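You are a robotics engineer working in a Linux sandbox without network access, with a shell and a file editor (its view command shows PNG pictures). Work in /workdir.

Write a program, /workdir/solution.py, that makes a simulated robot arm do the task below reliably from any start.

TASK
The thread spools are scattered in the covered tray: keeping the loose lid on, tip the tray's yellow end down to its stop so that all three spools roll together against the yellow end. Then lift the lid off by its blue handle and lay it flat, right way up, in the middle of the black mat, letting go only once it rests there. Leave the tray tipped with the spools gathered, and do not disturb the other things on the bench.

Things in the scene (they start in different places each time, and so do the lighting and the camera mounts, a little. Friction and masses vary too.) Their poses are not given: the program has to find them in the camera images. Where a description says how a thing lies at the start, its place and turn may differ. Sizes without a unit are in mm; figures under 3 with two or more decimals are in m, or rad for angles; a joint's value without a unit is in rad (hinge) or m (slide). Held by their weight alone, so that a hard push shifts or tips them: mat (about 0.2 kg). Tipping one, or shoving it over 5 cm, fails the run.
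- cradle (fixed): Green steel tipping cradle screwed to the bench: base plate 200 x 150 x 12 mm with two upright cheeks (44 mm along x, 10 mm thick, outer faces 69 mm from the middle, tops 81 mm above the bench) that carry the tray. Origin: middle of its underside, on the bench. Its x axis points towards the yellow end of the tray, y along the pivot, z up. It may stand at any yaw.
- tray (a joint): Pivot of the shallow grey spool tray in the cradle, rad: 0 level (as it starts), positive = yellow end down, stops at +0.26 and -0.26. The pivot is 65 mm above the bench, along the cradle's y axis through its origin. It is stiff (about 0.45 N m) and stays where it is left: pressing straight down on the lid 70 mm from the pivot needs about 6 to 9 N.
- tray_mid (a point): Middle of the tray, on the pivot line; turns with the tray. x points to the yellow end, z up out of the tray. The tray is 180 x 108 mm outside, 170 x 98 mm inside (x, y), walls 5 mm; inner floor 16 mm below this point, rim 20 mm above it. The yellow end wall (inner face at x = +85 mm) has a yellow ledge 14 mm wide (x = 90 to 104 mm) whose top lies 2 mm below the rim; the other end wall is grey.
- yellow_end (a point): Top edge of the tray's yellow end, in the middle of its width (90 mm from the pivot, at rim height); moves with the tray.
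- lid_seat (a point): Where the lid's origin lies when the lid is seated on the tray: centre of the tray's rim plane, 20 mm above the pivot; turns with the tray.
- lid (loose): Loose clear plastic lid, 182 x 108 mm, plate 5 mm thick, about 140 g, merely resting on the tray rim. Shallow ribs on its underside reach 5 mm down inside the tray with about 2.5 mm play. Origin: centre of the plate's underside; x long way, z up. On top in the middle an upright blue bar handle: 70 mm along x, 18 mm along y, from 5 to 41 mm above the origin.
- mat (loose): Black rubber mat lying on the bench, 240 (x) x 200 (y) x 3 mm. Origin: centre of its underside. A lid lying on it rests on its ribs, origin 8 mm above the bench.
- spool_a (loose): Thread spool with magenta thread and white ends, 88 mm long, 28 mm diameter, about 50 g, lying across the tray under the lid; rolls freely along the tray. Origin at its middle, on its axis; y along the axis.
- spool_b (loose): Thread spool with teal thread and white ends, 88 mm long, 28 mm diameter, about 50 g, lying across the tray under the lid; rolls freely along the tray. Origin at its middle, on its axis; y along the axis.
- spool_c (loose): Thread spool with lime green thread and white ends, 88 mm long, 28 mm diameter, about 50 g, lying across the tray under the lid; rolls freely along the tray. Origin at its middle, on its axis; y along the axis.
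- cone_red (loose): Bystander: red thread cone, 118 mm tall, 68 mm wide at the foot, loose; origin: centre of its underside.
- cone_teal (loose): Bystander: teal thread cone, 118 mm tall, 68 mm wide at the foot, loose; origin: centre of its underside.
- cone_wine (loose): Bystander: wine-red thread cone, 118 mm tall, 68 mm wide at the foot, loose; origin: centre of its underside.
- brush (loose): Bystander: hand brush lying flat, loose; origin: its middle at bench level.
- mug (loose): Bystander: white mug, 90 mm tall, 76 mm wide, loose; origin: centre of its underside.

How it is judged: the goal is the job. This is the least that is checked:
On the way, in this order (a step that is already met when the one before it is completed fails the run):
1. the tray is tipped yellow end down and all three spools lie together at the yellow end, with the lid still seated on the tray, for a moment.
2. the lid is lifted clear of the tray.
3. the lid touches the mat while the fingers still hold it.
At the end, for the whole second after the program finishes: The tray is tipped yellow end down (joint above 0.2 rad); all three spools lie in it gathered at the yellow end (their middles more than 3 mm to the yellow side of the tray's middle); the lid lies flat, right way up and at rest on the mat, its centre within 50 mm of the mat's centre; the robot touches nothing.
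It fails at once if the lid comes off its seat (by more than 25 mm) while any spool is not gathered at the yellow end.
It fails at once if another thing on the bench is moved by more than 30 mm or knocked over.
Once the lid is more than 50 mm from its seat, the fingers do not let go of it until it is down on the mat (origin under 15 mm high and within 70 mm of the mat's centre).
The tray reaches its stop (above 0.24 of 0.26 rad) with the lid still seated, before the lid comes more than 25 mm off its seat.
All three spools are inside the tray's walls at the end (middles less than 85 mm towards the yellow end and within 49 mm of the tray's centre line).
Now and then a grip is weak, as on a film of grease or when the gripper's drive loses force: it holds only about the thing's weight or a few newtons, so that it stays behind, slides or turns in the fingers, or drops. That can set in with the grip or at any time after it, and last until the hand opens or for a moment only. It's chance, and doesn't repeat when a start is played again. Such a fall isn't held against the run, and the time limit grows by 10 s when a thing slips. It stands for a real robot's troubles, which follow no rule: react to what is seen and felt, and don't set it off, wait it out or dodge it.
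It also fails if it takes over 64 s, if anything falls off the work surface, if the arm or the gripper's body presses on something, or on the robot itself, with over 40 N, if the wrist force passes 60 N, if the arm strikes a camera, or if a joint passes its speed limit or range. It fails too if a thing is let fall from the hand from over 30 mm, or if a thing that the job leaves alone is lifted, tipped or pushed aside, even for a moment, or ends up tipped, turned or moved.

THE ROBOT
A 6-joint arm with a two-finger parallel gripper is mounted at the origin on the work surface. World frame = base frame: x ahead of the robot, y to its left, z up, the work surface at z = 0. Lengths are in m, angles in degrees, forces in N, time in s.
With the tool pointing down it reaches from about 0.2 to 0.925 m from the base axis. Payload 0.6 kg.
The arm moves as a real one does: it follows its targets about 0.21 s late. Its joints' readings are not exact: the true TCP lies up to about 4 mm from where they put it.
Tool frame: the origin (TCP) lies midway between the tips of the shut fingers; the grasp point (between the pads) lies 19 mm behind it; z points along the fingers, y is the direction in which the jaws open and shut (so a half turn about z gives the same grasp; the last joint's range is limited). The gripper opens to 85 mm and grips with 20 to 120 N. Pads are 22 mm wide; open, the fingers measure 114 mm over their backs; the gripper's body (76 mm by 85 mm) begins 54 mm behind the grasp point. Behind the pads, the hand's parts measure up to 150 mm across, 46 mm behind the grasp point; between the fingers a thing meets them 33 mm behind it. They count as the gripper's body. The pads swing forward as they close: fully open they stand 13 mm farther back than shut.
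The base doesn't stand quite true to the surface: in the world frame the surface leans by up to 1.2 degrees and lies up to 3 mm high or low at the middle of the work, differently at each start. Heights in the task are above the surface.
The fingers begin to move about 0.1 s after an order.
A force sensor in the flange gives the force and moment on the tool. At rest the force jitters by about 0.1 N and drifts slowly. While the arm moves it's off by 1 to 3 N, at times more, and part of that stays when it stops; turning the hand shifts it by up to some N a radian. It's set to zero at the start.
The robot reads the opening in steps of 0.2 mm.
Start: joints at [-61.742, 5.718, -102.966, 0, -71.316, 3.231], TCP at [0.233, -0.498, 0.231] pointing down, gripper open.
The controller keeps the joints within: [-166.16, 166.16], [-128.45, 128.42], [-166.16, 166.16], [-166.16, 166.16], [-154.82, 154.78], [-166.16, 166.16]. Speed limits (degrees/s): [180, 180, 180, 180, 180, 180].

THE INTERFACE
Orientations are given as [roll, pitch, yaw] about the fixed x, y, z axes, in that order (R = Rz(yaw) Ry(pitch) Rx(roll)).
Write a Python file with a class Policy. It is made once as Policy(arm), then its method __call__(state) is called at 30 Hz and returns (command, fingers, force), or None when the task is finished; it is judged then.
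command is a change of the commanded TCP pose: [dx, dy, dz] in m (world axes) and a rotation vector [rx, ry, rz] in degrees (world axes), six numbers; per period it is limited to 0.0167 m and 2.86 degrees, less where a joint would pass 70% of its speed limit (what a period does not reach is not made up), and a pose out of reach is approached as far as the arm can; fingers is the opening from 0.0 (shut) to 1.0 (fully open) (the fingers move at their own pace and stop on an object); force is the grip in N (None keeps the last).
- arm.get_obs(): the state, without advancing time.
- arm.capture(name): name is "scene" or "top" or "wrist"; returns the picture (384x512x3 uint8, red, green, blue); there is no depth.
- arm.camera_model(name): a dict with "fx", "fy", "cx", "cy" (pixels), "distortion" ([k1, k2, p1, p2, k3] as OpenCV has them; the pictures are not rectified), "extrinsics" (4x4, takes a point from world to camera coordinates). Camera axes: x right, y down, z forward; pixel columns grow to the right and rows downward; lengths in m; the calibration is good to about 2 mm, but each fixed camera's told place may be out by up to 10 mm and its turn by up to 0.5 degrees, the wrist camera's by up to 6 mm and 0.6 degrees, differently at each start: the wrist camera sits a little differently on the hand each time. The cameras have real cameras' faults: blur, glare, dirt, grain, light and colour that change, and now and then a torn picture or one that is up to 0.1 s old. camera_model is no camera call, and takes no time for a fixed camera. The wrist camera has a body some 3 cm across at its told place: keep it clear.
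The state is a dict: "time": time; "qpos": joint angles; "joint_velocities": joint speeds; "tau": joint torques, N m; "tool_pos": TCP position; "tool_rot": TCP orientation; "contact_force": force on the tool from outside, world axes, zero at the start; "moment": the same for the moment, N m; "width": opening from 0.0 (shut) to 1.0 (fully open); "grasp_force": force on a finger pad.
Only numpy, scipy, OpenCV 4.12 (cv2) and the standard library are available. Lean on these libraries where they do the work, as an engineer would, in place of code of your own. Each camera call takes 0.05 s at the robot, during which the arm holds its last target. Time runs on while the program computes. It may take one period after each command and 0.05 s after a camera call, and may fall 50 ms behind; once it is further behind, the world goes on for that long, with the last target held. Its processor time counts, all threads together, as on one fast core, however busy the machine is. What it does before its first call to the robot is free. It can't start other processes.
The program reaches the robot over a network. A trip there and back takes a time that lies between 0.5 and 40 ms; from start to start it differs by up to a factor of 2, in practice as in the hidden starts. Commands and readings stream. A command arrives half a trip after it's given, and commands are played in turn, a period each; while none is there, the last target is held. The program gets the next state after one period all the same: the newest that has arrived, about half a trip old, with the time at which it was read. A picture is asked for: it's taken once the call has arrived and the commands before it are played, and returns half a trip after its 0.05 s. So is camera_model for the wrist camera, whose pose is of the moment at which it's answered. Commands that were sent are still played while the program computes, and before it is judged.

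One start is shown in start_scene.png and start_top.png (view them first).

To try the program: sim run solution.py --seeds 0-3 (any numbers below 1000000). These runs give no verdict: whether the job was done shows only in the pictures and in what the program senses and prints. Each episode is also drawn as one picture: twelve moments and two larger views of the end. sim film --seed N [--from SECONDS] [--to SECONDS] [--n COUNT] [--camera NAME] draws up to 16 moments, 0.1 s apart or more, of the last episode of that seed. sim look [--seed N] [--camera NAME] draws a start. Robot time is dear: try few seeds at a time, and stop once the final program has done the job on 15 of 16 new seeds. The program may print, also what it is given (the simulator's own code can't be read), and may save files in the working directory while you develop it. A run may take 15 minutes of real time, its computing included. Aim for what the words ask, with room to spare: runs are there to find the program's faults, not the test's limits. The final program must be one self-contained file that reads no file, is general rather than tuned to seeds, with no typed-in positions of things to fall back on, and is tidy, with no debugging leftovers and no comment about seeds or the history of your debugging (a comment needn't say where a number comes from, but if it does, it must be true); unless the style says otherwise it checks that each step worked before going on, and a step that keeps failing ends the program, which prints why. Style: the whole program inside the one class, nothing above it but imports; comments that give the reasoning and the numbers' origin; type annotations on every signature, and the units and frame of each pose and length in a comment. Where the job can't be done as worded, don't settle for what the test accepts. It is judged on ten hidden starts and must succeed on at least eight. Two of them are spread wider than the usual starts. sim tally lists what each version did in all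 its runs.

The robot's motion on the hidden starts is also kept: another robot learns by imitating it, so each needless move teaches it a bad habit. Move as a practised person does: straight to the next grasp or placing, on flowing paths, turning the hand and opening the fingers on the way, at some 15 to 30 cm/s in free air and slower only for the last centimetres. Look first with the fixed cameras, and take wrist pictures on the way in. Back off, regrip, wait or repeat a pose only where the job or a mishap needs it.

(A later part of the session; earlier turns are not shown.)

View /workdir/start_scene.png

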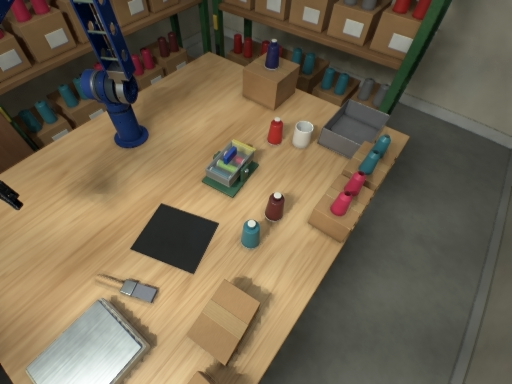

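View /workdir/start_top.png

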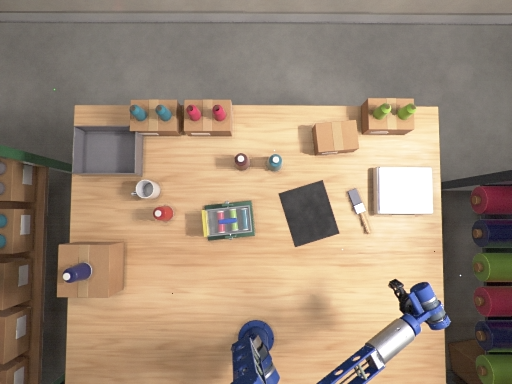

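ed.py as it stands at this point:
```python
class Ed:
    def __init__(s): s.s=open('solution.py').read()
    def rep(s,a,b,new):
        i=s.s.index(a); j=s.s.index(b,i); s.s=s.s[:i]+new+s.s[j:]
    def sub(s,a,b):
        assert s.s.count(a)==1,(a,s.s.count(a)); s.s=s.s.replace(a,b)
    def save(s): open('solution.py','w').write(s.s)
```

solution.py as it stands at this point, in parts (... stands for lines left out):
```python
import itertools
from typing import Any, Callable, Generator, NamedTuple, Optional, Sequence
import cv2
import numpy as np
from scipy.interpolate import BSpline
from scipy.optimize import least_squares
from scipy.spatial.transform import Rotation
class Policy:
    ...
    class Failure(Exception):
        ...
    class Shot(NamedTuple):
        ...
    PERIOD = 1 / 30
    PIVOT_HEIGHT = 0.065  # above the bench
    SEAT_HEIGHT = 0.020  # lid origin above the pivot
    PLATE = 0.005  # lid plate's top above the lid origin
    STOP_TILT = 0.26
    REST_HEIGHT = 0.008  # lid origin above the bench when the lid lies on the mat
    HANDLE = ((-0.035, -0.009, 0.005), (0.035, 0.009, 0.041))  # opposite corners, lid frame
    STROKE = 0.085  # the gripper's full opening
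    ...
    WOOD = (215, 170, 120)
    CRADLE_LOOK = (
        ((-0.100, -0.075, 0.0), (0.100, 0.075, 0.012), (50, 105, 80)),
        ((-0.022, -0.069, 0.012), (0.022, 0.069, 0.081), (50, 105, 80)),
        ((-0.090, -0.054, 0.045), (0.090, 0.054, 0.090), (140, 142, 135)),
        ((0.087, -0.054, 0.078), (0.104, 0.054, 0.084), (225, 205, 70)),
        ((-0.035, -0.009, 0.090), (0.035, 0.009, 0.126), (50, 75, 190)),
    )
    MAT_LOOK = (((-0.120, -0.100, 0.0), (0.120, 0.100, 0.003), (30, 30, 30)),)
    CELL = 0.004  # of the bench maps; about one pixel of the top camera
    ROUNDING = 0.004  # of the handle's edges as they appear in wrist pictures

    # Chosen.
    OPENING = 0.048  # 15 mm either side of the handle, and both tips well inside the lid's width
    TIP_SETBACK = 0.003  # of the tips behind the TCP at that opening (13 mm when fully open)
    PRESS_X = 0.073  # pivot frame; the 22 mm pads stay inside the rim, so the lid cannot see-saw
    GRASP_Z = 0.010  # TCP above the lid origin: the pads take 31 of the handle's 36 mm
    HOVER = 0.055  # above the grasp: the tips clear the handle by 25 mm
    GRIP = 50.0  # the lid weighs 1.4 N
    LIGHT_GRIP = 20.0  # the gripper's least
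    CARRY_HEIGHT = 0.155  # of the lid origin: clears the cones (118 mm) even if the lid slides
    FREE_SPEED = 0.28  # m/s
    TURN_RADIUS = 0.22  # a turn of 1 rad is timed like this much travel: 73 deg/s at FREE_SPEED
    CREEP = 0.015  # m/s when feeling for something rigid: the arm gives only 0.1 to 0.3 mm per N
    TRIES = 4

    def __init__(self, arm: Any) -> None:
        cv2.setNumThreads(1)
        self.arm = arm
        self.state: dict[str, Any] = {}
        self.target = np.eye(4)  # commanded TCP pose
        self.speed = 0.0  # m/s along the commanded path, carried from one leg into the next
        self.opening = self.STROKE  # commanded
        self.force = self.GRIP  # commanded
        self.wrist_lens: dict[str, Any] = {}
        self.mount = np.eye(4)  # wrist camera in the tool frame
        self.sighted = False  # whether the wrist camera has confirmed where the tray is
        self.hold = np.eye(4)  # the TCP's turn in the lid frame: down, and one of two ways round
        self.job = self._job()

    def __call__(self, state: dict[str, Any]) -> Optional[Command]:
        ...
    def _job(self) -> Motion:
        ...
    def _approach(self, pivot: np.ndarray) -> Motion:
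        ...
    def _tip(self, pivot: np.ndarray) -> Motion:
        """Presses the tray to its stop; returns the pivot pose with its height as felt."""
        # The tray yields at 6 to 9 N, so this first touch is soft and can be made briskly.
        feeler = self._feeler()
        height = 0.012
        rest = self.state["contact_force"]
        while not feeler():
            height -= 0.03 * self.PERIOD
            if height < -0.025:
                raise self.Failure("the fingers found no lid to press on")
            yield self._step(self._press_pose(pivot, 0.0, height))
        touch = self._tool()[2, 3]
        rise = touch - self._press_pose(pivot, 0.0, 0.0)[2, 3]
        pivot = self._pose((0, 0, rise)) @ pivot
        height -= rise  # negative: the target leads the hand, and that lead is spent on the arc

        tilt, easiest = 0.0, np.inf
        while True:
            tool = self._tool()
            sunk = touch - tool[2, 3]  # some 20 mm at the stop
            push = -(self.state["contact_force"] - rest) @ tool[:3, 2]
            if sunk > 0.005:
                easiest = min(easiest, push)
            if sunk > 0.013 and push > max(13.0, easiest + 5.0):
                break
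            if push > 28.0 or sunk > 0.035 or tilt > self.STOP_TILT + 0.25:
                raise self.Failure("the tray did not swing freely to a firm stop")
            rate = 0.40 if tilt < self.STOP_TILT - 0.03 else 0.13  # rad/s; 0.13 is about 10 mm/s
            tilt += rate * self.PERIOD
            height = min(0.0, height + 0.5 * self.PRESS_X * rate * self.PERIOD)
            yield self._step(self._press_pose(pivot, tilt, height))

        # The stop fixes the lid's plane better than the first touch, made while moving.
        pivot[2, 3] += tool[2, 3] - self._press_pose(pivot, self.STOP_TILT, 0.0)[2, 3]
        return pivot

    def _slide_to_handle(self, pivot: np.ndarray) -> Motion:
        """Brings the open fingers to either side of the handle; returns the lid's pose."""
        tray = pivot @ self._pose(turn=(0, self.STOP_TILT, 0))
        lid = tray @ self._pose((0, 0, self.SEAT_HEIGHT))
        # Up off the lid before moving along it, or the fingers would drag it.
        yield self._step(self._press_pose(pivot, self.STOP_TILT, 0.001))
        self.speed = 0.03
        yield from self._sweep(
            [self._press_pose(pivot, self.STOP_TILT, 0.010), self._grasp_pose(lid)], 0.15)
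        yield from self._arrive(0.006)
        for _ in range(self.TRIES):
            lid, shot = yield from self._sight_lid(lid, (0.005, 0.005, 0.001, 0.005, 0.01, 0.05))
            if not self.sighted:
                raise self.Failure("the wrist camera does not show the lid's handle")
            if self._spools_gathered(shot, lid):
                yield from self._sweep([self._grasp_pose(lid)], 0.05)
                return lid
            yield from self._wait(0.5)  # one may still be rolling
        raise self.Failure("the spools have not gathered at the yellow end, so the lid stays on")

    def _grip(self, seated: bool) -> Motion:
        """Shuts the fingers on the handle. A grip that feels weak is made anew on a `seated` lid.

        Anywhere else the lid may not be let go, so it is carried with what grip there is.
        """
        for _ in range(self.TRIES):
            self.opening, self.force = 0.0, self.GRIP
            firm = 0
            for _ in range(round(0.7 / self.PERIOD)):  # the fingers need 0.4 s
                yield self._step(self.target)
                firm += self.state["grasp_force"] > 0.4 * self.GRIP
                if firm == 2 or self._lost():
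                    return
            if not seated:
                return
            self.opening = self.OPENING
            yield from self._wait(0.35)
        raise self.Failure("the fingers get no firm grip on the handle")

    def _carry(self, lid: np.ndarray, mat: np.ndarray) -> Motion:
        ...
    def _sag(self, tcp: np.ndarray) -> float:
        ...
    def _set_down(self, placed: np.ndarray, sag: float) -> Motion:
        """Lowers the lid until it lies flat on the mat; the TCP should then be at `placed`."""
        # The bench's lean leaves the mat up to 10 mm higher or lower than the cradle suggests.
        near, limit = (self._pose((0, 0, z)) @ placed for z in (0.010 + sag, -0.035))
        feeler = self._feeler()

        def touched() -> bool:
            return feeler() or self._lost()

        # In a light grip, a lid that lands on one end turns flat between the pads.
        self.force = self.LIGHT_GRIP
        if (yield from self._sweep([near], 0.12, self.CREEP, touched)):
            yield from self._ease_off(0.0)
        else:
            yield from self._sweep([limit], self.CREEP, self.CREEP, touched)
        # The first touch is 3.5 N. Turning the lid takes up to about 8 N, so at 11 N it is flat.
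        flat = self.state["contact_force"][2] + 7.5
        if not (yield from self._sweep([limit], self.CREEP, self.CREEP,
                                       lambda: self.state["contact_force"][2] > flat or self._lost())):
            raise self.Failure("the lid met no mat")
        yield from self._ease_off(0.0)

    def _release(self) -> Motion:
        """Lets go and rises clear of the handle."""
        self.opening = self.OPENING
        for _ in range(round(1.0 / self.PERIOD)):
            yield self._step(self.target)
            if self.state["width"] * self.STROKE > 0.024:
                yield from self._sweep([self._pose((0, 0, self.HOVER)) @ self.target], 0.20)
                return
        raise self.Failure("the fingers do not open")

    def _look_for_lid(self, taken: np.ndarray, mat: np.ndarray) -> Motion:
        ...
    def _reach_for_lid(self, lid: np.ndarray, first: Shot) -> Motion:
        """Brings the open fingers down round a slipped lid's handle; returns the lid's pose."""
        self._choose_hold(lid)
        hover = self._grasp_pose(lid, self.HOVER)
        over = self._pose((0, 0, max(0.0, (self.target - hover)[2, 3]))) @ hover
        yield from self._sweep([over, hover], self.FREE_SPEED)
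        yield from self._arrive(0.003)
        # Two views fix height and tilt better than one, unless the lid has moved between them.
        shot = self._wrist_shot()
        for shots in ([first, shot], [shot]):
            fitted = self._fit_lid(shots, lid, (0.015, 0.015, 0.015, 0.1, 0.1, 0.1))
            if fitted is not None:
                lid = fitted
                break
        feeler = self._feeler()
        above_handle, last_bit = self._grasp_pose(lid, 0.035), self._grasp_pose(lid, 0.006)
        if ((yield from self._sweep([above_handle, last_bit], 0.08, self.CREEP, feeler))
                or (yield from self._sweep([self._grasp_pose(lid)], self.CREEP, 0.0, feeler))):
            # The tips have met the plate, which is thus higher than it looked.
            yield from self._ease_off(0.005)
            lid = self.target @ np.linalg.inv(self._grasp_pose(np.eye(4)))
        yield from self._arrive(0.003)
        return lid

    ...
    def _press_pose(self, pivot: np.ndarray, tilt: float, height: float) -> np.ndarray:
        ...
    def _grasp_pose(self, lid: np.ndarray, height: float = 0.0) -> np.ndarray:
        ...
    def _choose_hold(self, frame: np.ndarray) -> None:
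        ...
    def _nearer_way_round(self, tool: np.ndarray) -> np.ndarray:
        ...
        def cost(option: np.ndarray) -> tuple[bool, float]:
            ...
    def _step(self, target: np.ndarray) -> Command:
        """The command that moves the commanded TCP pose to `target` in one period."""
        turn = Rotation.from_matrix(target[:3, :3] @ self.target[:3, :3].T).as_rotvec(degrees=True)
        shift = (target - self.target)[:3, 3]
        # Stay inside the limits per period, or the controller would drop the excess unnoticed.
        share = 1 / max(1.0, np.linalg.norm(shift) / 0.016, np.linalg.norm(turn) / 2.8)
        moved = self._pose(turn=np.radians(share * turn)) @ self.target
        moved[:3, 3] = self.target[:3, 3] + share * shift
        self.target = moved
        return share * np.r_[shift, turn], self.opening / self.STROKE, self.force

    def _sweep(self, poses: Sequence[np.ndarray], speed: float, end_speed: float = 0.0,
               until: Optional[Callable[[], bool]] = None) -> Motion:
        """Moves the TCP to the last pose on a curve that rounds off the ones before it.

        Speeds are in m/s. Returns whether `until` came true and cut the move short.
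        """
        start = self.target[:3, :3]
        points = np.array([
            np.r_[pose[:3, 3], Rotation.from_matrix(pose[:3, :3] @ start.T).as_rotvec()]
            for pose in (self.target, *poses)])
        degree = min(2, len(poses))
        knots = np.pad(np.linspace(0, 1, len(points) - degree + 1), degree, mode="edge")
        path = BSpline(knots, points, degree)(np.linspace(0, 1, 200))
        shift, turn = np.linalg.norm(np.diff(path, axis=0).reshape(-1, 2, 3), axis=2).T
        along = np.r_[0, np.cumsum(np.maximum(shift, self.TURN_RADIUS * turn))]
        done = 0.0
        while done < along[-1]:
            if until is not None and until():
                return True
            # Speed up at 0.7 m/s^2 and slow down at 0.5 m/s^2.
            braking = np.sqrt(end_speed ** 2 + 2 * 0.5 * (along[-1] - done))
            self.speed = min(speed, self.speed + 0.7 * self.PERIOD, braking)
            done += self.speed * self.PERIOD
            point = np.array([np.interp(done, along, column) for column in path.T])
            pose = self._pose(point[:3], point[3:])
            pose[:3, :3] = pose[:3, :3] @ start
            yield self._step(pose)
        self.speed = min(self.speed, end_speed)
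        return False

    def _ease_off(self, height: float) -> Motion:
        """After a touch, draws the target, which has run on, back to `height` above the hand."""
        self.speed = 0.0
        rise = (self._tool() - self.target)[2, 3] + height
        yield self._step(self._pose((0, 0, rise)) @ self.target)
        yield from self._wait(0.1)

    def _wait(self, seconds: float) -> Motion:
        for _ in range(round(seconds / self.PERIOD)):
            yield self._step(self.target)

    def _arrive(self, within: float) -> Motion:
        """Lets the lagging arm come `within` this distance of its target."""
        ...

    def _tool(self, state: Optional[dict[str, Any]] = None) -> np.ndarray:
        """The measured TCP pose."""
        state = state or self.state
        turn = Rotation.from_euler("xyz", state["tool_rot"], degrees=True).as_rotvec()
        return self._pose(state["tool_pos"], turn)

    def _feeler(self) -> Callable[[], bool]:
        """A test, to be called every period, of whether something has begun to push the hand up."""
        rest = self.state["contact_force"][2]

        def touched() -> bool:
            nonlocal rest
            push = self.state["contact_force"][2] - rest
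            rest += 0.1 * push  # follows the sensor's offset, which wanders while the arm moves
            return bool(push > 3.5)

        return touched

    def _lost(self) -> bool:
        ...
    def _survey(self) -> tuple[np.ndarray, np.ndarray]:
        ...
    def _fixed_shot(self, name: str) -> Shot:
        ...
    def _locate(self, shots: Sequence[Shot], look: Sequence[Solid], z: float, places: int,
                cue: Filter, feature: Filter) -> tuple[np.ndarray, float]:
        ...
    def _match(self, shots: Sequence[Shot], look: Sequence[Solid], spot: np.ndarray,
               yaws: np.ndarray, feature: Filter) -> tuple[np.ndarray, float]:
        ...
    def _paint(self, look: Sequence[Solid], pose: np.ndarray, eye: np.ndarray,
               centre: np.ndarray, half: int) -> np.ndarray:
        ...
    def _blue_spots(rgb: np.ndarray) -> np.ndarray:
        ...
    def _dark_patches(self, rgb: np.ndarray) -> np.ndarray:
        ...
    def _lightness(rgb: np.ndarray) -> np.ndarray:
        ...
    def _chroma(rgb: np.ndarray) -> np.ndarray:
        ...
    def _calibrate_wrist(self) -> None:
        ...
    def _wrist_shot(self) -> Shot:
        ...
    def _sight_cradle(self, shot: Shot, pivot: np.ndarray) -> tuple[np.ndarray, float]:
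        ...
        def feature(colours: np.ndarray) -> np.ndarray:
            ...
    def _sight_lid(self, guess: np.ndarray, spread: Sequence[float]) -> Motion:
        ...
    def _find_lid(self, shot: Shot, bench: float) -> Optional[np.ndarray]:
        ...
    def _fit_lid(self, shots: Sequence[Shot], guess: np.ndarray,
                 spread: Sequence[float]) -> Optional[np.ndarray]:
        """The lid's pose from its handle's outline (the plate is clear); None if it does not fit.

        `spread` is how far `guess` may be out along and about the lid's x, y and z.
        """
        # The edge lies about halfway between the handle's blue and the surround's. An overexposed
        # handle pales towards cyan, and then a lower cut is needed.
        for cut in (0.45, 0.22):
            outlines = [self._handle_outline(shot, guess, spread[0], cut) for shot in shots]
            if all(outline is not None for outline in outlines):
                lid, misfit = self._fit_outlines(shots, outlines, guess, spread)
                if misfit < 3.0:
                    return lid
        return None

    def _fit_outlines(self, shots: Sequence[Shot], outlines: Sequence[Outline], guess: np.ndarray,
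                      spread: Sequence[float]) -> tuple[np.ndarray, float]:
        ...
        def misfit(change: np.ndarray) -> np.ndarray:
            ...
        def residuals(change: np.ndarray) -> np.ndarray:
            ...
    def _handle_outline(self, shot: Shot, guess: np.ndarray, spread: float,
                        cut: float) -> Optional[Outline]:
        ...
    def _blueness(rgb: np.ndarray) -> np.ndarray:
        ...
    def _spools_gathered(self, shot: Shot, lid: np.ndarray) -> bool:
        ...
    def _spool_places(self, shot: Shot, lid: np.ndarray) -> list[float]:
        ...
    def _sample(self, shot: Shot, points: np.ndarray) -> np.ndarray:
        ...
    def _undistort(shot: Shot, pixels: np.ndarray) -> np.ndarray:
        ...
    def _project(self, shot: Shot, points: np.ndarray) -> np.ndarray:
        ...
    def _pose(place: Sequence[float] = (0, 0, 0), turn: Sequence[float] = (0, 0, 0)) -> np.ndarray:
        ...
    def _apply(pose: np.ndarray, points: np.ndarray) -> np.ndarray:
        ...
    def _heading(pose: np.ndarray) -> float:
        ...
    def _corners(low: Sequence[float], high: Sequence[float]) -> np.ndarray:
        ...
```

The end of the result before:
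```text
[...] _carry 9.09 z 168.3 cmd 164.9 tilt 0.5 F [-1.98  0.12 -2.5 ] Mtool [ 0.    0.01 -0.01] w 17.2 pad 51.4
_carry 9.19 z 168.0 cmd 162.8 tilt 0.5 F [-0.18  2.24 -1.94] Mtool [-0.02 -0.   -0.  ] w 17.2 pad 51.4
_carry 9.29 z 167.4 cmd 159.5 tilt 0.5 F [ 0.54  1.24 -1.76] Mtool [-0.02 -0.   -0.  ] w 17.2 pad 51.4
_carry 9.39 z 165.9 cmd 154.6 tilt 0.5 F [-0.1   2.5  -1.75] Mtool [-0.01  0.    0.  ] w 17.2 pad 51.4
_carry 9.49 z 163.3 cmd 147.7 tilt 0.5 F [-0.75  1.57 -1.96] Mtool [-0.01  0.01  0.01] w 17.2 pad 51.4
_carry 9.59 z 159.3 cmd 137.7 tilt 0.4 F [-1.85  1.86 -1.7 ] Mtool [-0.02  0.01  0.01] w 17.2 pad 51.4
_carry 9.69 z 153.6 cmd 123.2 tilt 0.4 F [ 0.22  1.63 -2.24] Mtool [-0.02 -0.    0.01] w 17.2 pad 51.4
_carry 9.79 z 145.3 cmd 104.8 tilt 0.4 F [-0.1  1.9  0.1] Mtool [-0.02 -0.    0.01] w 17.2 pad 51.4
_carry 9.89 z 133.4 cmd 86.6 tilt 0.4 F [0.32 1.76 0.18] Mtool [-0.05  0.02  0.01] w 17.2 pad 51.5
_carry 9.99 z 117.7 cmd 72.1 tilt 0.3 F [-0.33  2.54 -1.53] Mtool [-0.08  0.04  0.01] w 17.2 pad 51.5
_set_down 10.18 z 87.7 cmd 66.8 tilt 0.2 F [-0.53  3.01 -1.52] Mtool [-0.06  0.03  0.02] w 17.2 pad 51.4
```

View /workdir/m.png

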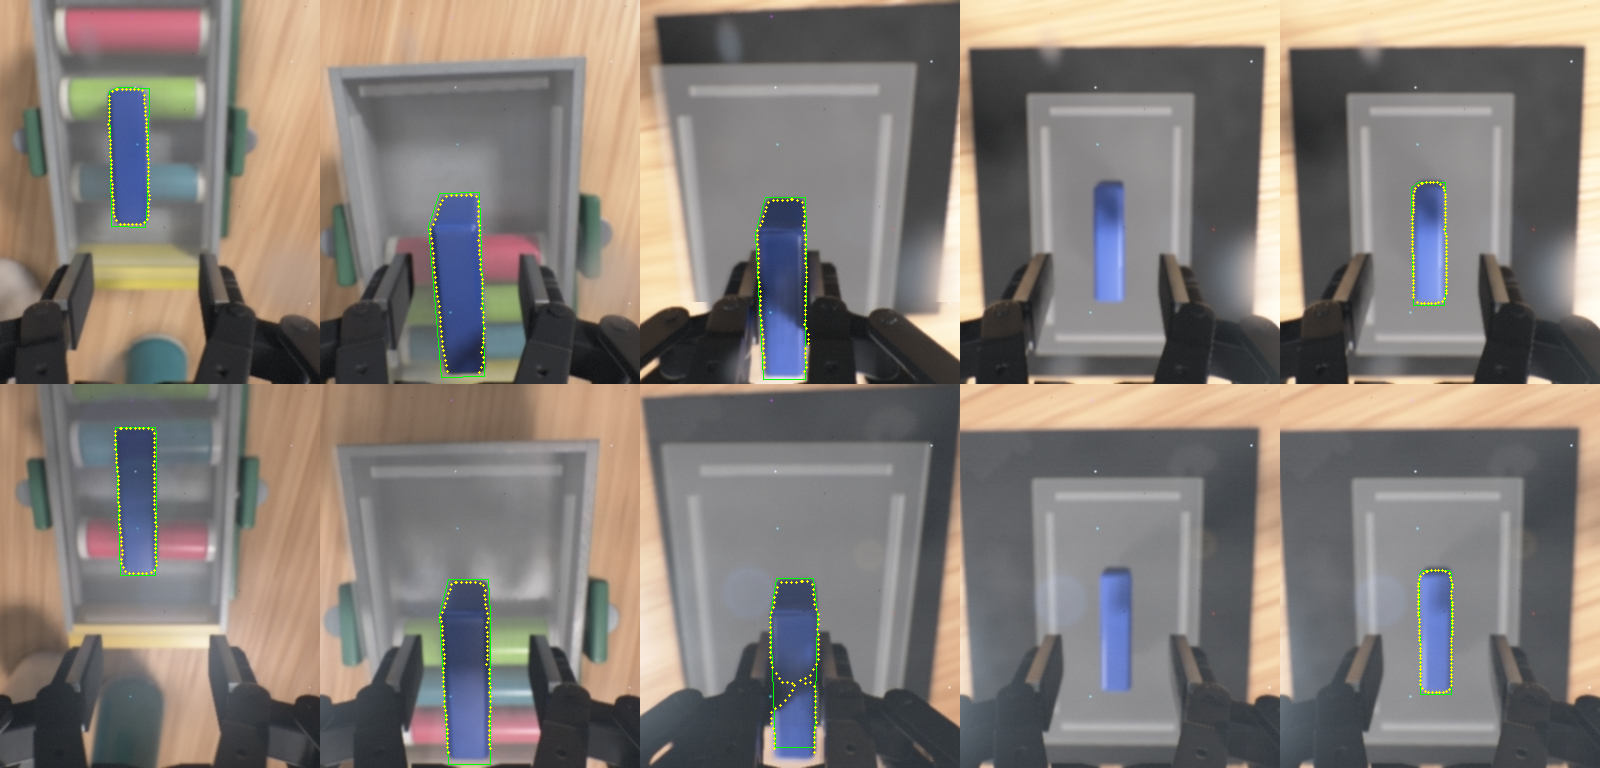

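```bash
cd /workdir; python3 - <<'E'
from ed import Ed
e=Ed(); rep,sub=e.rep,e.sub
sub("    GRIP = 50.0  # the lid weighs 1.4 N\n    LIGHT_GRIP = 20.0  # the gripper's least\n","    GRIP = 30.0  # ample for the lid's 1.4 N, yet lets it turn flat between the pads on landing\n")
sub("        self.force = self.GRIP  # commanded\n","")
sub("self.opening / self.STROKE, self.force","self.opening / self.STROKE, self.GRIP")
sub("self.opening, self.force = 0.0, self.GRIP","self.opening = 0.0")
sub("TIP_SETBACK = 0.003  # of the tips behind the TCP at that opening (13 mm when fully open)","TIP_SETBACK = 0.004  # of the tips behind the TCP at that opening, as wrist pictures show")
sub("TURN_RADIUS = 0.22  # a turn of 1 rad is timed like this much travel: 73 deg/s at FREE_SPEED","TURN_RADIUS = 0.21  # a turn of 1 rad is timed like this much travel: 76 deg/s at FREE_SPEED")
sub("np.maximum(shift, self.TURN_RADIUS * turn)","np.hypot(shift, self.TURN_RADIUS * turn)")
rep("        feeler = self._feeler()\n\n        def touched","    def _release",'''        push = self._push_gauge()
        if (yield from self._sweep([near], 0.12, self.CREEP, lambda: push() > 5 or self._lost())):
            yield from self._ease_off(0.0)
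        # A lid that lands on one end turns between the pads at about 7 N, so at 12 N it is flat.
        if not (yield from self._sweep([limit], self.CREEP, self.CREEP,
                                       lambda: push() > 12 or self._lost())):
            raise self.Failure("the lid met no mat")
        yield from self._ease_off(0.0)

''')
rep("    def _feeler","    def _lost",'''    def _push_gauge(self) -> Callable[[], float]:
        """A gauge, to be read every period, of the upward force on the hand from now on."""
        zero = self.state["contact_force"][2]

        def push() -> float:
            nonlocal zero
            force = self.state["contact_force"][2] - zero
            # The sensor's offset wanders as the arm moves: follow it, far slower than a touch grows.
            zero += 0.1 * np.clip(force, -1, 1)
            return float(force)

        return push

''')
sub("        feeler = self._feeler()\n        height = 0.012\n","        first_push = self._push_gauge()\n        height = 0.012\n")
sub("        while not feeler():","        while first_push() < 4.5 and self.state[\"grasp_force\"] < 1.0:")
rep("        feeler = self._feeler()\n        above_handle","            # The tips have met",'''        push = self._push_gauge()
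        approach = [self._grasp_pose(lid, height) for height in (0.035, 0.006)]
        if ((yield from self._sweep(approach, 0.08, self.CREEP, lambda: push() > 5))
                or (yield from self._sweep([self._grasp_pose(lid)], self.CREEP, 0.0,
                                           lambda: push() > 5))):
''')
rep("        rise = (self._tool() - self.target)[2, 3] + height","    def _wait(self",'''        eased = self._pose((0, 0, (self._tool() - self.target)[2, 3] + height)) @ self.target
        for _ in range(4):
            yield self._step(eased)

''')
sub("(0.005, 0.005, 0.001, 0.005, 0.01, 0.05)","(0.002, 0.006, 0.001, 0.005, 0.01, 0.05)")
sub("guess, spread[0], cut)","guess, max(spread[:2]), cut)")
e.save()
E
cat solution.py
```

```text
import itertools
from typing import Any, Callable, Generator, NamedTuple, Optional, Sequence

import cv2
import numpy as np
from scipy.interpolate import BSpline
from scipy.optimize import least_squares
from scipy.spatial.transform import Rotation


class Policy:
    """Tips the spool tray by pressing on its lid, then lays the lid on the mat.

    The half-open fingers press near the lid's yellow end and follow the tray's arc to the stop.
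    From there they slide along either side of the handle and shut, so the hand never has to rise
    and come back between the two jobs.

    Lengths are in m, angles in rad, forces in N and times in s unless a comment says otherwise.
    A pose is a 4x4 matrix taking points from the named thing's frame to the world (base) frame.
    "Pivot" is the frame of the level tray: origin on the pivot line, x to the yellow end, z up.
    """

    Command = tuple[np.ndarray, float, float]
    Motion = Generator[Command, None, Any]
    Filter = Callable[[np.ndarray], np.ndarray]
    Outline = tuple[np.ndarray, np.ndarray]
    Solid = tuple[tuple[float, ...], tuple[float, ...], tuple[int, ...]]

    class Failure(Exception):
        """A step that keeps failing; the text says why."""

    class Shot(NamedTuple):
        """A picture and the camera that took it."""

        rgb: np.ndarray  # float32, 0 to 255
        lens: dict[str, Any]  # as camera_model gives it
        pose: np.ndarray  # the camera in the world

    # From the task's description.
    PERIOD = 1 / 30
    PIVOT_HEIGHT = 0.065  # above the bench
    SEAT_HEIGHT = 0.020  # lid origin above the pivot
    PLATE = 0.005  # lid plate's top above the lid origin
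    STOP_TILT = 0.26
    REST_HEIGHT = 0.008  # lid origin above the bench when the lid lies on the mat
    HANDLE = ((-0.035, -0.009, 0.005), (0.035, 0.009, 0.041))  # opposite corners, lid frame
    STROKE = 0.085  # the gripper's full opening

    # What the fixed cameras should see, as boxes painted bottom to top: opposite corners in the
    # thing's frame (sizes from the task) and a rough colour (red, green, blue; from pictures).
    WOOD = (215, 170, 120)
    CRADLE_LOOK = (
        ((-0.100, -0.075, 0.0), (0.100, 0.075, 0.012), (50, 105, 80)),
        ((-0.022, -0.069, 0.012), (0.022, 0.069, 0.081), (50, 105, 80)),
        ((-0.090, -0.054, 0.045), (0.090, 0.054, 0.090), (140, 142, 135)),
        ((0.087, -0.054, 0.078), (0.104, 0.054, 0.084), (225, 205, 70)),
        ((-0.035, -0.009, 0.090), (0.035, 0.009, 0.126), (50, 75, 190)),
    )
    MAT_LOOK = (((-0.120, -0.100, 0.0), (0.120, 0.100, 0.003), (30, 30, 30)),)
    CELL = 0.004  # of the bench maps; about one pixel of the top camera
    ROUNDING = 0.004  # of the handle's edges as they appear in wrist pictures

    # Chosen.
    OPENING = 0.048  # 15 mm either side of the handle, and both tips well inside the lid's width
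    TIP_SETBACK = 0.004  # of the tips behind the TCP at that opening, as wrist pictures show
    PRESS_X = 0.073  # pivot frame; the 22 mm pads stay inside the rim, so the lid cannot see-saw
    GRASP_Z = 0.010  # TCP above the lid origin: the pads take 31 of the handle's 36 mm
    HOVER = 0.055  # above the grasp: the tips clear the handle by 25 mm
    GRIP = 30.0  # ample for the lid's 1.4 N, yet lets it turn flat between the pads on landing
    CARRY_HEIGHT = 0.155  # of the lid origin: clears the cones (118 mm) even if the lid slides
    FREE_SPEED = 0.28  # m/s
    TURN_RADIUS = 0.21  # a turn of 1 rad is timed like this much travel: 76 deg/s at FREE_SPEED
    CREEP = 0.015  # m/s when feeling for something rigid: the arm gives only 0.1 to 0.3 mm per N
    TRIES = 4

    def __init__(self, arm: Any) -> None:
        cv2.setNumThreads(1)
        self.arm = arm
        self.state: dict[str, Any] = {}
        self.target = np.eye(4)  # commanded TCP pose
        self.speed = 0.0  # m/s along the commanded path, carried from one leg into the next
        self.opening = self.STROKE  # commanded
        self.wrist_lens: dict[str, Any] = {}
        self.mount = np.eye(4)  # wrist camera in the tool frame
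        self.sighted = False  # whether the wrist camera has confirmed where the tray is
        self.hold = np.eye(4)  # the TCP's turn in the lid frame: down, and one of two ways round
        self.job = self._job()

    def __call__(self, state: dict[str, Any]) -> Optional[Command]:
        self.state = state
        try:
            return next(self.job, None)
        except self.Failure as why:
            print(f"Stopped: {why}.")
            return None

    # ---------------------------------------------------------------- the job

    def _job(self) -> Motion:
        self.target = self._tool()
        pivot, mat = self._survey()
        self._calibrate_wrist()

        seen = yield from self._approach(pivot)
        # The fixed cameras are out by much the same at the mat as at the cradle.
        mat[:2, 3] += seen[:2, 3] - pivot[:2, 3]
        pivot = yield from self._tip(seen)
        mat[2, 3] = pivot[2, 3] - self.PIVOT_HEIGHT
        lid = seat = yield from self._slide_to_handle(pivot)

        for _ in range(self.TRIES):
            yield from self._grip(seated=np.linalg.norm((lid - seat)[:3, 3]) < 0.015)
            placed = yield from self._carry(lid, mat)
            if placed:
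                yield from self._release()
            lid, shot = yield from self._look_for_lid(lid, mat)
            if placed and np.linalg.norm((lid - mat)[:2, 3]) < 0.03 and lid[2, 2] > np.cos(0.25):
                print("Done: the tray is tipped and the lid lies on the mat.")
                return
            print("The lid has slipped; taking it again.")
            lid = yield from self._reach_for_lid(lid, shot)
        raise self.Failure("the lid could not be brought to rest on the mat")

    def _approach(self, pivot: np.ndarray) -> Motion:
        """Flies to just above the press point; returns the pivot pose as the wrist sees it."""
        self.opening = self.OPENING
        self._choose_hold(pivot)
        yield from self._sweep(
            [self._press_pose(pivot, 0.0, 0.140), self._press_pose(pivot, 0.0, 0.040)],
            self.FREE_SPEED, 0.08)
        seen, match = self._sight_cradle(self._wrist_shot(), pivot)
        if match > 0.5:  # sound pictures score over 0.6; the press forgives 15 mm if this one fails
            pivot, self.sighted = seen, True
        # The bench's lean and height and the arm's own error leave the lid up to 11 mm high.
        yield from self._sweep([self._press_pose(pivot, 0.0, 0.012)], 0.10, 0.03)
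        return pivot

    def _tip(self, pivot: np.ndarray) -> Motion:
        """Presses the tray to its stop; returns the pivot pose with its height as felt."""
        # The tray yields at 6 to 9 N, so this first touch is soft and can be made briskly.
        first_push = self._push_gauge()
        height = 0.012
        rest = self.state["contact_force"]
        while first_push() < 4.5 and self.state["grasp_force"] < 1.0:
            height -= 0.03 * self.PERIOD
            if height < -0.025:
                raise self.Failure("the fingers found no lid to press on")
            yield self._step(self._press_pose(pivot, 0.0, height))
        touch = self._tool()[2, 3]
        rise = touch - self._press_pose(pivot, 0.0, 0.0)[2, 3]
        pivot = self._pose((0, 0, rise)) @ pivot
        height -= rise  # negative: the target leads the hand, and that lead is spent on the arc

        tilt, easiest = 0.0, np.inf
        while True:
            tool = self._tool()
            sunk = touch - tool[2, 3]  # some 20 mm at the stop
            push = -(self.state["contact_force"] - rest) @ tool[:3, 2]
            if sunk > 0.005:
                easiest = min(easiest, push)
            if sunk > 0.013 and push > max(13.0, easiest + 5.0):
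                break
            if push > 28.0 or sunk > 0.035 or tilt > self.STOP_TILT + 0.25:
                raise self.Failure("the tray did not swing freely to a firm stop")
            rate = 0.40 if tilt < self.STOP_TILT - 0.03 else 0.13  # rad/s; 0.13 is about 10 mm/s
            tilt += rate * self.PERIOD
            height = min(0.0, height + 0.5 * self.PRESS_X * rate * self.PERIOD)
            yield self._step(self._press_pose(pivot, tilt, height))

        # The stop fixes the lid's plane better than the first touch, made while moving.
        pivot[2, 3] += tool[2, 3] - self._press_pose(pivot, self.STOP_TILT, 0.0)[2, 3]
        return pivot

    def _slide_to_handle(self, pivot: np.ndarray) -> Motion:
        """Brings the open fingers to either side of the handle; returns the lid's pose."""
        tray = pivot @ self._pose(turn=(0, self.STOP_TILT, 0))
        lid = tray @ self._pose((0, 0, self.SEAT_HEIGHT))
        # Up off the lid before moving along it, or the fingers would drag it.
        yield self._step(self._press_pose(pivot, self.STOP_TILT, 0.001))
        self.speed = 0.03
        yield from self._sweep(
            [self._press_pose(pivot, self.STOP_TILT, 0.010), self._grasp_pose(lid)], 0.15)
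        yield from self._arrive(0.006)
        for _ in range(self.TRIES):
            lid, shot = yield from self._sight_lid(lid, (0.002, 0.006, 0.001, 0.005, 0.01, 0.05))
            if not self.sighted:
                raise self.Failure("the wrist camera does not show the lid's handle")
            if self._spools_gathered(shot, lid):
                yield from self._sweep([self._grasp_pose(lid)], 0.05)
                return lid
            yield from self._wait(0.5)  # one may still be rolling
        raise self.Failure("the spools have not gathered at the yellow end, so the lid stays on")

    def _grip(self, seated: bool) -> Motion:
        """Shuts the fingers on the handle. A grip that feels weak is made anew on a `seated` lid.

        Anywhere else the lid may not be let go, so it is carried with what grip there is.
        """
        for _ in range(self.TRIES):
            self.opening = 0.0
            firm = 0
            for _ in range(round(0.7 / self.PERIOD)):  # the fingers need 0.4 s
                yield self._step(self.target)
                firm += self.state["grasp_force"] > 0.4 * self.GRIP
                if firm == 2 or self._lost():
                    return
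            if not seated:
                return
            self.opening = self.OPENING
            yield from self._wait(0.35)
        raise self.Failure("the fingers get no firm grip on the handle")

    def _carry(self, lid: np.ndarray, mat: np.ndarray) -> Motion:
        """Takes the gripped lid down onto the mat; returns whether it is still in the fingers."""
        tcp = np.linalg.inv(lid) @ self.target  # in the lid frame
        rest = mat @ self._pose((0, 0, self.REST_HEIGHT))
        rest[:3, :3] = self._nearer_way_round(rest @ tcp)[:3, :3] @ tcp[:3, :3].T

        # Square out of the seat first, so that the ribs come free, then over everything in one arch.
        # A lid that is already over the mat has nothing to clear.
        far = np.linalg.norm((lid - rest)[:2, 3]) > 0.06
        top = max(mat[2, 3] + (self.CARRY_HEIGHT if far else 0.06), lid[2, 3] + 0.04)
        level = self._pose((*lid[:2, 3], top), (0, 0, self._heading(lid)))
        above = self._pose((0, 0, top - rest[2, 3])) @ rest
        path = [lid @ self._pose((0, 0, 0.03)), level, above, self._pose((0, 0, 0.05)) @ rest]
        yield from self._sweep([p @ tcp for p in path], self.FREE_SPEED, 0.10, self._lost)
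        if not self._lost():
            yield from self._set_down(rest @ tcp, self._sag(tcp))
        return not self._lost()

    def _sag(self, tcp: np.ndarray) -> float:
        """How much lower the lid hangs than when gripped with the TCP at `tcp` (lid frame)."""
        shot = self._wrist_shot()
        gripped = shot.pose @ np.linalg.inv(tcp @ self.mount)
        lid = self._fit_lid([shot], gripped, (0.005, 0.001, 0.01, 0.005, 0.06, 0.005))
        if lid is None:
            return 0.02  # unknown, so feel for the mat early
        # A swing lowers one end, 91 mm out. A lid that has not moved reads up to some 5 mm.
        return max(0.0, (gripped - lid)[2, 3] + 0.091 * abs(lid[2, 0]) - 0.005)

    def _set_down(self, placed: np.ndarray, sag: float) -> Motion:
        """Lowers the lid until it lies flat on the mat; the TCP should then be at `placed`."""
        # The bench's lean leaves the mat up to 10 mm higher or lower than the cradle suggests.
        near, limit = (self._pose((0, 0, z)) @ placed for z in (0.010 + sag, -0.035))
        push = self._push_gauge()
        if (yield from self._sweep([near], 0.12, self.CREEP, lambda: push() > 5 or self._lost())):
            yield from self._ease_off(0.0)
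        # A lid that lands on one end turns between the pads at about 7 N, so at 12 N it is flat.
        if not (yield from self._sweep([limit], self.CREEP, self.CREEP,
                                       lambda: push() > 12 or self._lost())):
            raise self.Failure("the lid met no mat")
        yield from self._ease_off(0.0)

    def _release(self) -> Motion:
        """Lets go and rises clear of the handle."""
        self.opening = self.OPENING
        for _ in range(round(1.0 / self.PERIOD)):
            yield self._step(self.target)
            if self.state["width"] * self.STROKE > 0.024:
                yield from self._sweep([self._pose((0, 0, self.HOVER)) @ self.target], 0.20)
                return
        raise self.Failure("the fingers do not open")

    def _look_for_lid(self, taken: np.ndarray, mat: np.ndarray) -> Motion:
        """Returns the pose of the lid that has left the fingers, and the picture showing it.

        `taken` is where the lid lay when it was gripped.
        """
        # Let go or dropped, it should be right under the hand. Failing that, it is somewhere on
        # its way, all of which the wrist sees from 0.3 m up.
        near, wide = self.target.copy(), self.target.copy()
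        if self._lost():
            self.speed = 0.0
            near[:2, 3] = self._tool()[:2, 3]
            near[2, 3] = max(near[2, 3], mat[2, 3] + 0.10)
        wide[:3, 3] = (*(taken + mat)[:2, 3] / 2, mat[2, 3] + 0.30)
        up = self._pose((0, 0, wide[2, 3] - near[2, 3])) @ near
        self.opening = self.OPENING
        for path in ([near], [up, wide]):
            yield from self._sweep(path, self.FREE_SPEED)
            yield from self._arrive(0.005)
            for _ in range(2):
                shot = self._wrist_shot()
                # One view tells tilt poorly, so first ask whether the lid has just stayed behind.
                lid = self._fit_lid([shot], taken, (0.003, 0.003, 0.002, 0.01, 0.01, 0.03))
                if lid is None or np.linalg.norm((lid - taken)[:3, 3]) > 0.008:
                    lid = self._find_lid(shot, mat[2, 3])
                if lid is not None:
                    return lid, shot
                yield from self._wait(0.2)
        raise self.Failure("the lid is not to be seen lying handle up")
< truncated lines 292-543 >
...ce
        allows.
        """
        self.wrist_lens = self.arm.camera_model("wrist")
        self.mount = np.linalg.inv(self.wrist_lens["extrinsics"] @ self._tool())
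        grey = np.log(self.arm.capture("wrist").astype(np.float32).mean(axis=2) + 30)
        slope = np.dstack([cv2.Sobel(grey, cv2.CV_32F, 1, 0), cv2.Sobel(grey, cv2.CV_32F, 0, 1)])
        # One pad's outline against the bench (tool frame, mm): the tip's near edge, its inner edge
        # and the pad's far edge. The task's sizes, trimmed to what the pictures show.
        outline = np.array([(9.5, 49, -13), (9.5, 43, -13), (-9.5, 43, -13), (-11, 43, -45)])
        outline, slack = outline / 1000, 22  # slack in pixels
        metres_per_pixel = np.linalg.norm(self.mount[:3, 3] - (0, 0, -0.013)) / self.wrist_lens["fx"]
        found = []
        for depth in np.linspace(-0.007, 0.007, 15):
            shot = self.Shot(grey, self.wrist_lens, self.mount @ self._pose((0, 0, depth)))
            edges = np.zeros_like(slope)  # unit normals pointing from the dark pad to the bench
            for side in (1, -1):
                pixels = self._project(shot, outline * (1, side, 1))
                for a, b in itertools.pairwise(pixels):
                    length = np.linalg.norm(b - a)
                    cols, rows = np.round(np.linspace(a, b, int(length))).astype(int).T
                    edges[rows, cols] = side * np.array([a[1] - b[1], b[0] - a[0]]) / length
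            used = edges.any(axis=2)
            x, y, w, h = cv2.boundingRect(used.astype(np.uint8))
            window = slope[y - slack:y + h + slack, x - slack:x + w + slack]
            result = cv2.matchTemplate(window, edges[y:y + h, x:x + w], cv2.TM_CCORR)
            _, score, _, place = cv2.minMaxLoc(result / used.sum())
            found.append((score, (*((slack - np.array(place)) * metres_per_pixel), depth)))
        self.mount = self.mount @ self._pose(max(found)[1])

    def _wrist_shot(self) -> Shot:
        before = self.arm.get_obs()
        rgb = self.arm.capture("wrist").astype(np.float32)
        after = self.arm.get_obs()
        # The picture is taken 0.05 s before the state that arrives with it.
        share = max(0.0, 1 - 0.05 / max(after["time"] - before["time"], 0.05))
        tool = self._tool(before)
        tool[:3, 3] += share * (after["tool_pos"] - before["tool_pos"])
        return self.Shot(rgb, self.wrist_lens, tool @ self.mount)

    def _sight_cradle(self, shot: Shot, pivot: np.ndarray) -> tuple[np.ndarray, float]:
        """The pivot's pose near `pivot` and its correlation, from a picture of the level tray.

        The handle alone will not do here: seen at a slant, it may show a black end face while the
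        hand hides its other end.
        """
        rgb = shot.rgb.copy()
        rgb[[0, -1]] = rgb[:, [0, -1]] = 0  # so that all outside the picture is sampled as black
        black = 0.35 * np.median(rgb[::8, ::8].max(axis=2))

        def feature(colours: np.ndarray) -> np.ndarray:
            chroma = self._chroma(colours)
            hidden = colours.max(axis=2) < black  # by the fingers, or outside the picture
            chroma[hidden] = chroma[~hidden].mean(axis=0)
            return chroma

        spot = pivot[:3, 3] + (0, 0, self.SEAT_HEIGHT)
        yaws = self._heading(pivot) + np.radians([-3, -1.5, 0, 1.5, 3])
        seen, score = self._match([shot._replace(rgb=rgb)], self.CRADLE_LOOK, spot, yaws, feature)
        seen[2, 3] = pivot[2, 3]
        return seen, score

    def _sight_lid(self, guess: np.ndarray, spread: Sequence[float]) -> Motion:
        """Returns the lid's pose and a wrist picture; `guess` stands if two pictures are spoilt."""
        shot = self._wrist_shot()
        lid = self._fit_lid([shot], guess, spread)
        if lid is None:
            yield from self._wait(0.1)
            shot = self._wrist_shot()
            lid = self._fit_lid([shot], guess, spread)
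        self.sighted |= lid is not None
        return guess if lid is None else lid, shot

    def _find_lid(self, shot: Shot, bench: float) -> Optional[np.ndarray]:
        """The pose of a lid lying anywhere in the picture, over a bench at world height `bench`."""
        blue = (self._blueness(shot.rgb) > 0.1).astype(np.uint8)
        contours, _ = cv2.findContours(blue, cv2.RETR_EXTERNAL, cv2.CHAIN_APPROX_NONE)
        for contour in sorted(contours, key=cv2.contourArea, reverse=True)[:3]:
            rays = np.c_[self._undistort(shot, contour[:, 0]), np.ones(len(contour))]
            rays = rays @ shot.pose[:3, :3].T
            eye = shot.pose[:3, 3]
            # The handle's middle is 30 mm up on the bench and 110 mm up on the tray: start from
            # the height at which the blob has the handle's length, 80 mm when seen at a slant.
            per_depth = (rays[:, :2] / -rays[:, 2:]).astype(np.float32)
            centre, sides, angle = cv2.minAreaRect(per_depth)
            z = np.clip(eye[2] - 0.080 / max(*sides, 1e-3), bench + 0.03, bench + 0.12)
            yaw = np.radians(angle + (90 if sides[1] > sides[0] else 0))
            lid = self._pose((*(eye[:2] + np.array(centre) * (eye[2] - z)), z - 0.023), (0, 0, yaw))
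            lid = self._fit_lid([shot], lid, (0.015, 0.015, 0.03, 0.15, 0.15, 0.3))
            if lid is not None and -0.03 < lid[2, 3] - bench < 0.14 and lid[2, 2] > 0.7:
                return lid
        return None

    def _fit_lid(self, shots: Sequence[Shot], guess: np.ndarray,
                 spread: Sequence[float]) -> Optional[np.ndarray]:
        """The lid's pose from its handle's outline (the plate is clear); None if it does not fit.

        `spread` is how far `guess` may be out along and about the lid's x, y and z.
        """
        # The edge lies about halfway between the handle's blue and the surround's. An overexposed
        # handle pales towards cyan, and then a lower cut is needed.
        for cut in (0.45, 0.22):
            outlines = [self._handle_outline(shot, guess, max(spread[:2]), cut) for shot in shots]
            if all(outline is not None for outline in outlines):
                lid, misfit = self._fit_outlines(shots, outlines, guess, spread)
                if misfit < 3.0:
                    return lid
        return None

    def _fit_outlines(self, shots: Sequence[Shot], outlines: Sequence[Outline], guess: np.ndarray,
                      spread: Sequence[float]) -> tuple[np.ndarray, float]:
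        """The lid pose that fits best, and the misfit in pixels that 70 % of the points stay in."""
        low, high = np.array(self.HANDLE)
        corners = self._corners(low + self.ROUNDING, high - self.ROUNDING)
        views = [np.linalg.inv(shot.pose) @ guess for shot in shots]

        def misfit(change: np.ndarray) -> np.ndarray:
            """Distance in pixels of each outline point from the handle's edge that faces its way."""
            lid = self._pose(*(change * spread).reshape(2, 3))
            distances = []
            for view, (points, normals) in zip(views, outlines):
                seen = self._apply(view @ lid, corners)
                scale = self.wrist_lens["fx"] / seen[:, 2:]  # pixels per m
                seen = scale * seen[:, :2]
                order = cv2.convexHull(seen.astype(np.float32), returnPoints=False).ravel()
                hull = seen[order]
                sides = np.roll(hull, -1, axis=0) - hull
                outward = sides[:, ::-1] * (1, -1) / np.linalg.norm(sides, axis=1, keepdims=True)
                rounding = self.ROUNDING * (scale[order, 0] + scale[np.roll(order, -1), 0]) / 2
                beyond = points @ outward.T - (hull * outward).sum(axis=1) - rounding
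                facing = np.minimum(normals @ outward.T, 0.7)
                distances.append(beyond[np.arange(len(points)), (beyond + 1e3 * facing).argmax(1)])
            return np.concatenate(distances)

        def residuals(change: np.ndarray) -> np.ndarray:
            # Neighbouring points err together, so they count for little each; the root tames
            # points on a reflection or where a finger hides the handle.
            distance = misfit(change)
            return np.r_[0.3 * distance / (1 + (distance / 1.5) ** 2) ** 0.25, change]

        change = least_squares(residuals, np.zeros(6), method="lm", xtol=1e-3, ftol=1e-3,
                               max_nfev=120).x
        lid = guess @ self._pose(*(change * spread).reshape(2, 3))
        return lid, float(np.percentile(np.abs(misfit(change)), 70))

    def _handle_outline(self, shot: Shot, guess: np.ndarray, spread: float,
                        cut: float) -> Optional[Outline]:
        """Points (undistorted pixels from the centre) and outward normals round the blue blob.

        The blob is sought within about twice `spread` of the handle of a lid at `guess`. Its edge
        is drawn at the share `cut` of the way from the surround's blueness to the handle's.
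        """
        blueness = self._blueness(shot.rgb)
        low, high = np.array(self.HANDLE)
        margin = np.array([2 * spread, 2 * spread, 0]) + 0.005
        region = self._project(shot, self._apply(guess, self._corners(low - margin, high + margin)))
        near = np.zeros(blueness.shape, np.uint8)
        cv2.fillConvexPoly(near, cv2.convexHull(region.astype(np.int32)), 1)
        if not near.any():
            return None
        _, peak, _, _ = cv2.minMaxLoc(cv2.blur(blueness, (11, 11)), near)
        surround = np.percentile(blueness[near > 0][::7], 40)
        if peak - surround < 0.06:
            return None
        blue = ((blueness > surround + cut * (peak - surround)) * near).astype(np.uint8)
        contours, _ = cv2.findContours(blue, cv2.RETR_EXTERNAL, cv2.CHAIN_APPROX_NONE)
        contour = max(contours, key=cv2.contourArea)[:, 0].astype(float)
        tangents = np.roll(contour, -4, axis=0) - np.roll(contour, 4, axis=0)
        normals = tangents[:, ::-1] * (-1, 1) / (np.linalg.norm(tangents, axis=1)[:, None] + 1e-9)
        # Where the picture's border or the palm cuts the blob, its edge is not the handle's. In
        # pictures the palm's edge lines up with a point 62 mm behind the TCP.
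        palm_row = self._project(shot._replace(pose=self.mount), np.array([0, 0, -0.062]))[1] - 4
        far_corner = np.array([blue.shape[1], min(blue.shape[0], palm_row)]) - 4
        inside = ((contour > 3) & (contour < far_corner)).all(axis=1)
        if inside.sum() < 80:
            return None
        keep = np.flatnonzero(inside)[np.linspace(0, inside.sum() - 1, 80).astype(int)]
        points = shot.lens["fx"] * self._undistort(shot, contour[keep])
        return points + 0.5 * normals[keep], normals[keep]  # the contour runs half a pixel inside

    @staticmethod
    def _blueness(rgb: np.ndarray) -> np.ndarray:
        """Blue's lead over red and green as a share of it; the 60 mutes the near-black fingers."""
        red, green, blue = cv2.split(cv2.GaussianBlur(rgb, (5, 5), 0))
        return (blue - np.maximum(red, green)) / (blue + 60)

    def _spools_gathered(self, shot: Shot, lid: np.ndarray) -> bool:
        """Whether all three spools lie together at the yellow end under the seated `lid`."""
        # Gathered, they lie at 15, 43 and 71 mm. An error in `lid` shifts all three alike.
        places = self._spool_places(shot, lid)
        return min(places) > 0.0 and max(places) - min(places) < 0.068

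    def _spool_places(self, shot: Shot, lid: np.ndarray) -> list[float]:
        """Lid-frame x of the magenta, teal and lime spool, as seen through the seated lid."""
        # Two lanes along the tray that show between the handle and the fingers, at the height of
        # the spools' axes, 22 mm under the lid origin.
        along = np.linspace(-0.085, 0.085, 86)
        x, y = np.meshgrid(along, np.r_[-0.026:-0.017:0.002, 0.018:0.027:0.002])
        points = self._apply(lid, np.dstack([x, y, np.full_like(x, -0.022)]))
        rgb = np.median(self._sample(shot, points), axis=0)
        red, green, blue = (rgb / (rgb.mean(axis=1, keepdims=True) + 30)).T
        places = []
        for colour in (red - green, np.minimum(green, blue) - red, green - blue):
            # The 28 mm stretch with the most of the colour; the cap keeps a bright part of a
            # spool from outweighing a shaded one.
            share = np.clip((colour - np.median(colour)) / np.ptp(colour), 0, 0.4)
            places.append(float(along[np.convolve(share, np.hanning(19), "same").argmax()]))
        return places

    # ---------------------------------------------------------------- geometry

    def _sample(self, shot: Shot, points: np.ndarray) -> np.ndarray:
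        """The picture's colours at a grid of world points."""
        pixels = self._project(shot, points).astype(np.float32)
        return cv2.remap(shot.rgb, pixels, None, cv2.INTER_LINEAR, borderMode=cv2.BORDER_REPLICATE)

    @staticmethod
    def _undistort(shot: Shot, pixels: np.ndarray) -> np.ndarray:
        """The pixels' rays as x and y at unit depth in the camera frame."""
        lens = shot.lens
        matrix = np.array([[lens["fx"], 0, lens["cx"]], [0, lens["fy"], lens["cy"]], [0, 0, 1]])
        distortion = np.asarray(lens["distortion"])
        return cv2.undistortPoints(pixels[:, None].astype(float), matrix, distortion)[:, 0]

    def _project(self, shot: Shot, points: np.ndarray) -> np.ndarray:
        """Pixels (column, row) of world points.

        OpenCV's lens model written out: projectPoints is too slow for a whole map, and the model
        folds back on itself outside the picture unless the radius is capped.
        """
        x, y, z = np.moveaxis(self._apply(np.linalg.inv(shot.pose), points), -1, 0)
        x, y = x / np.maximum(z, 0.01), y / np.maximum(z, 0.01)
        k1, k2, p1, p2, k3 = shot.lens["distortion"]
        r2 = np.minimum(x * x + y * y, 2.0)
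        radial = 1 + r2 * (k1 + r2 * (k2 + r2 * k3))
        col = shot.lens["fx"] * (x * radial + 2 * p1 * x * y + p2 * (r2 + 2 * x * x))
        row = shot.lens["fy"] * (y * radial + 2 * p2 * x * y + p1 * (r2 + 2 * y * y))
        return np.stack([col + shot.lens["cx"], row + shot.lens["cy"]], axis=-1)

    @staticmethod
    def _pose(place: Sequence[float] = (0, 0, 0), turn: Sequence[float] = (0, 0, 0)) -> np.ndarray:
        """The pose with this origin and rotation vector."""
        pose = np.eye(4)
        pose[:3, :3] = cv2.Rodrigues(np.array(turn, float))[0]
        pose[:3, 3] = place
        return pose

    @staticmethod
    def _apply(pose: np.ndarray, points: np.ndarray) -> np.ndarray:
        return points @ pose[:3, :3].T + pose[:3, 3]

    @staticmethod
    def _heading(pose: np.ndarray) -> float:
        """Yaw of the pose's x axis."""
        return float(np.arctan2(pose[1, 0], pose[0, 0]))

    @staticmethod
    def _corners(low: Sequence[float], high: Sequence[float]) -> np.ndarray:
        return np.array(list(itertools.product(*zip(low, high))))
```

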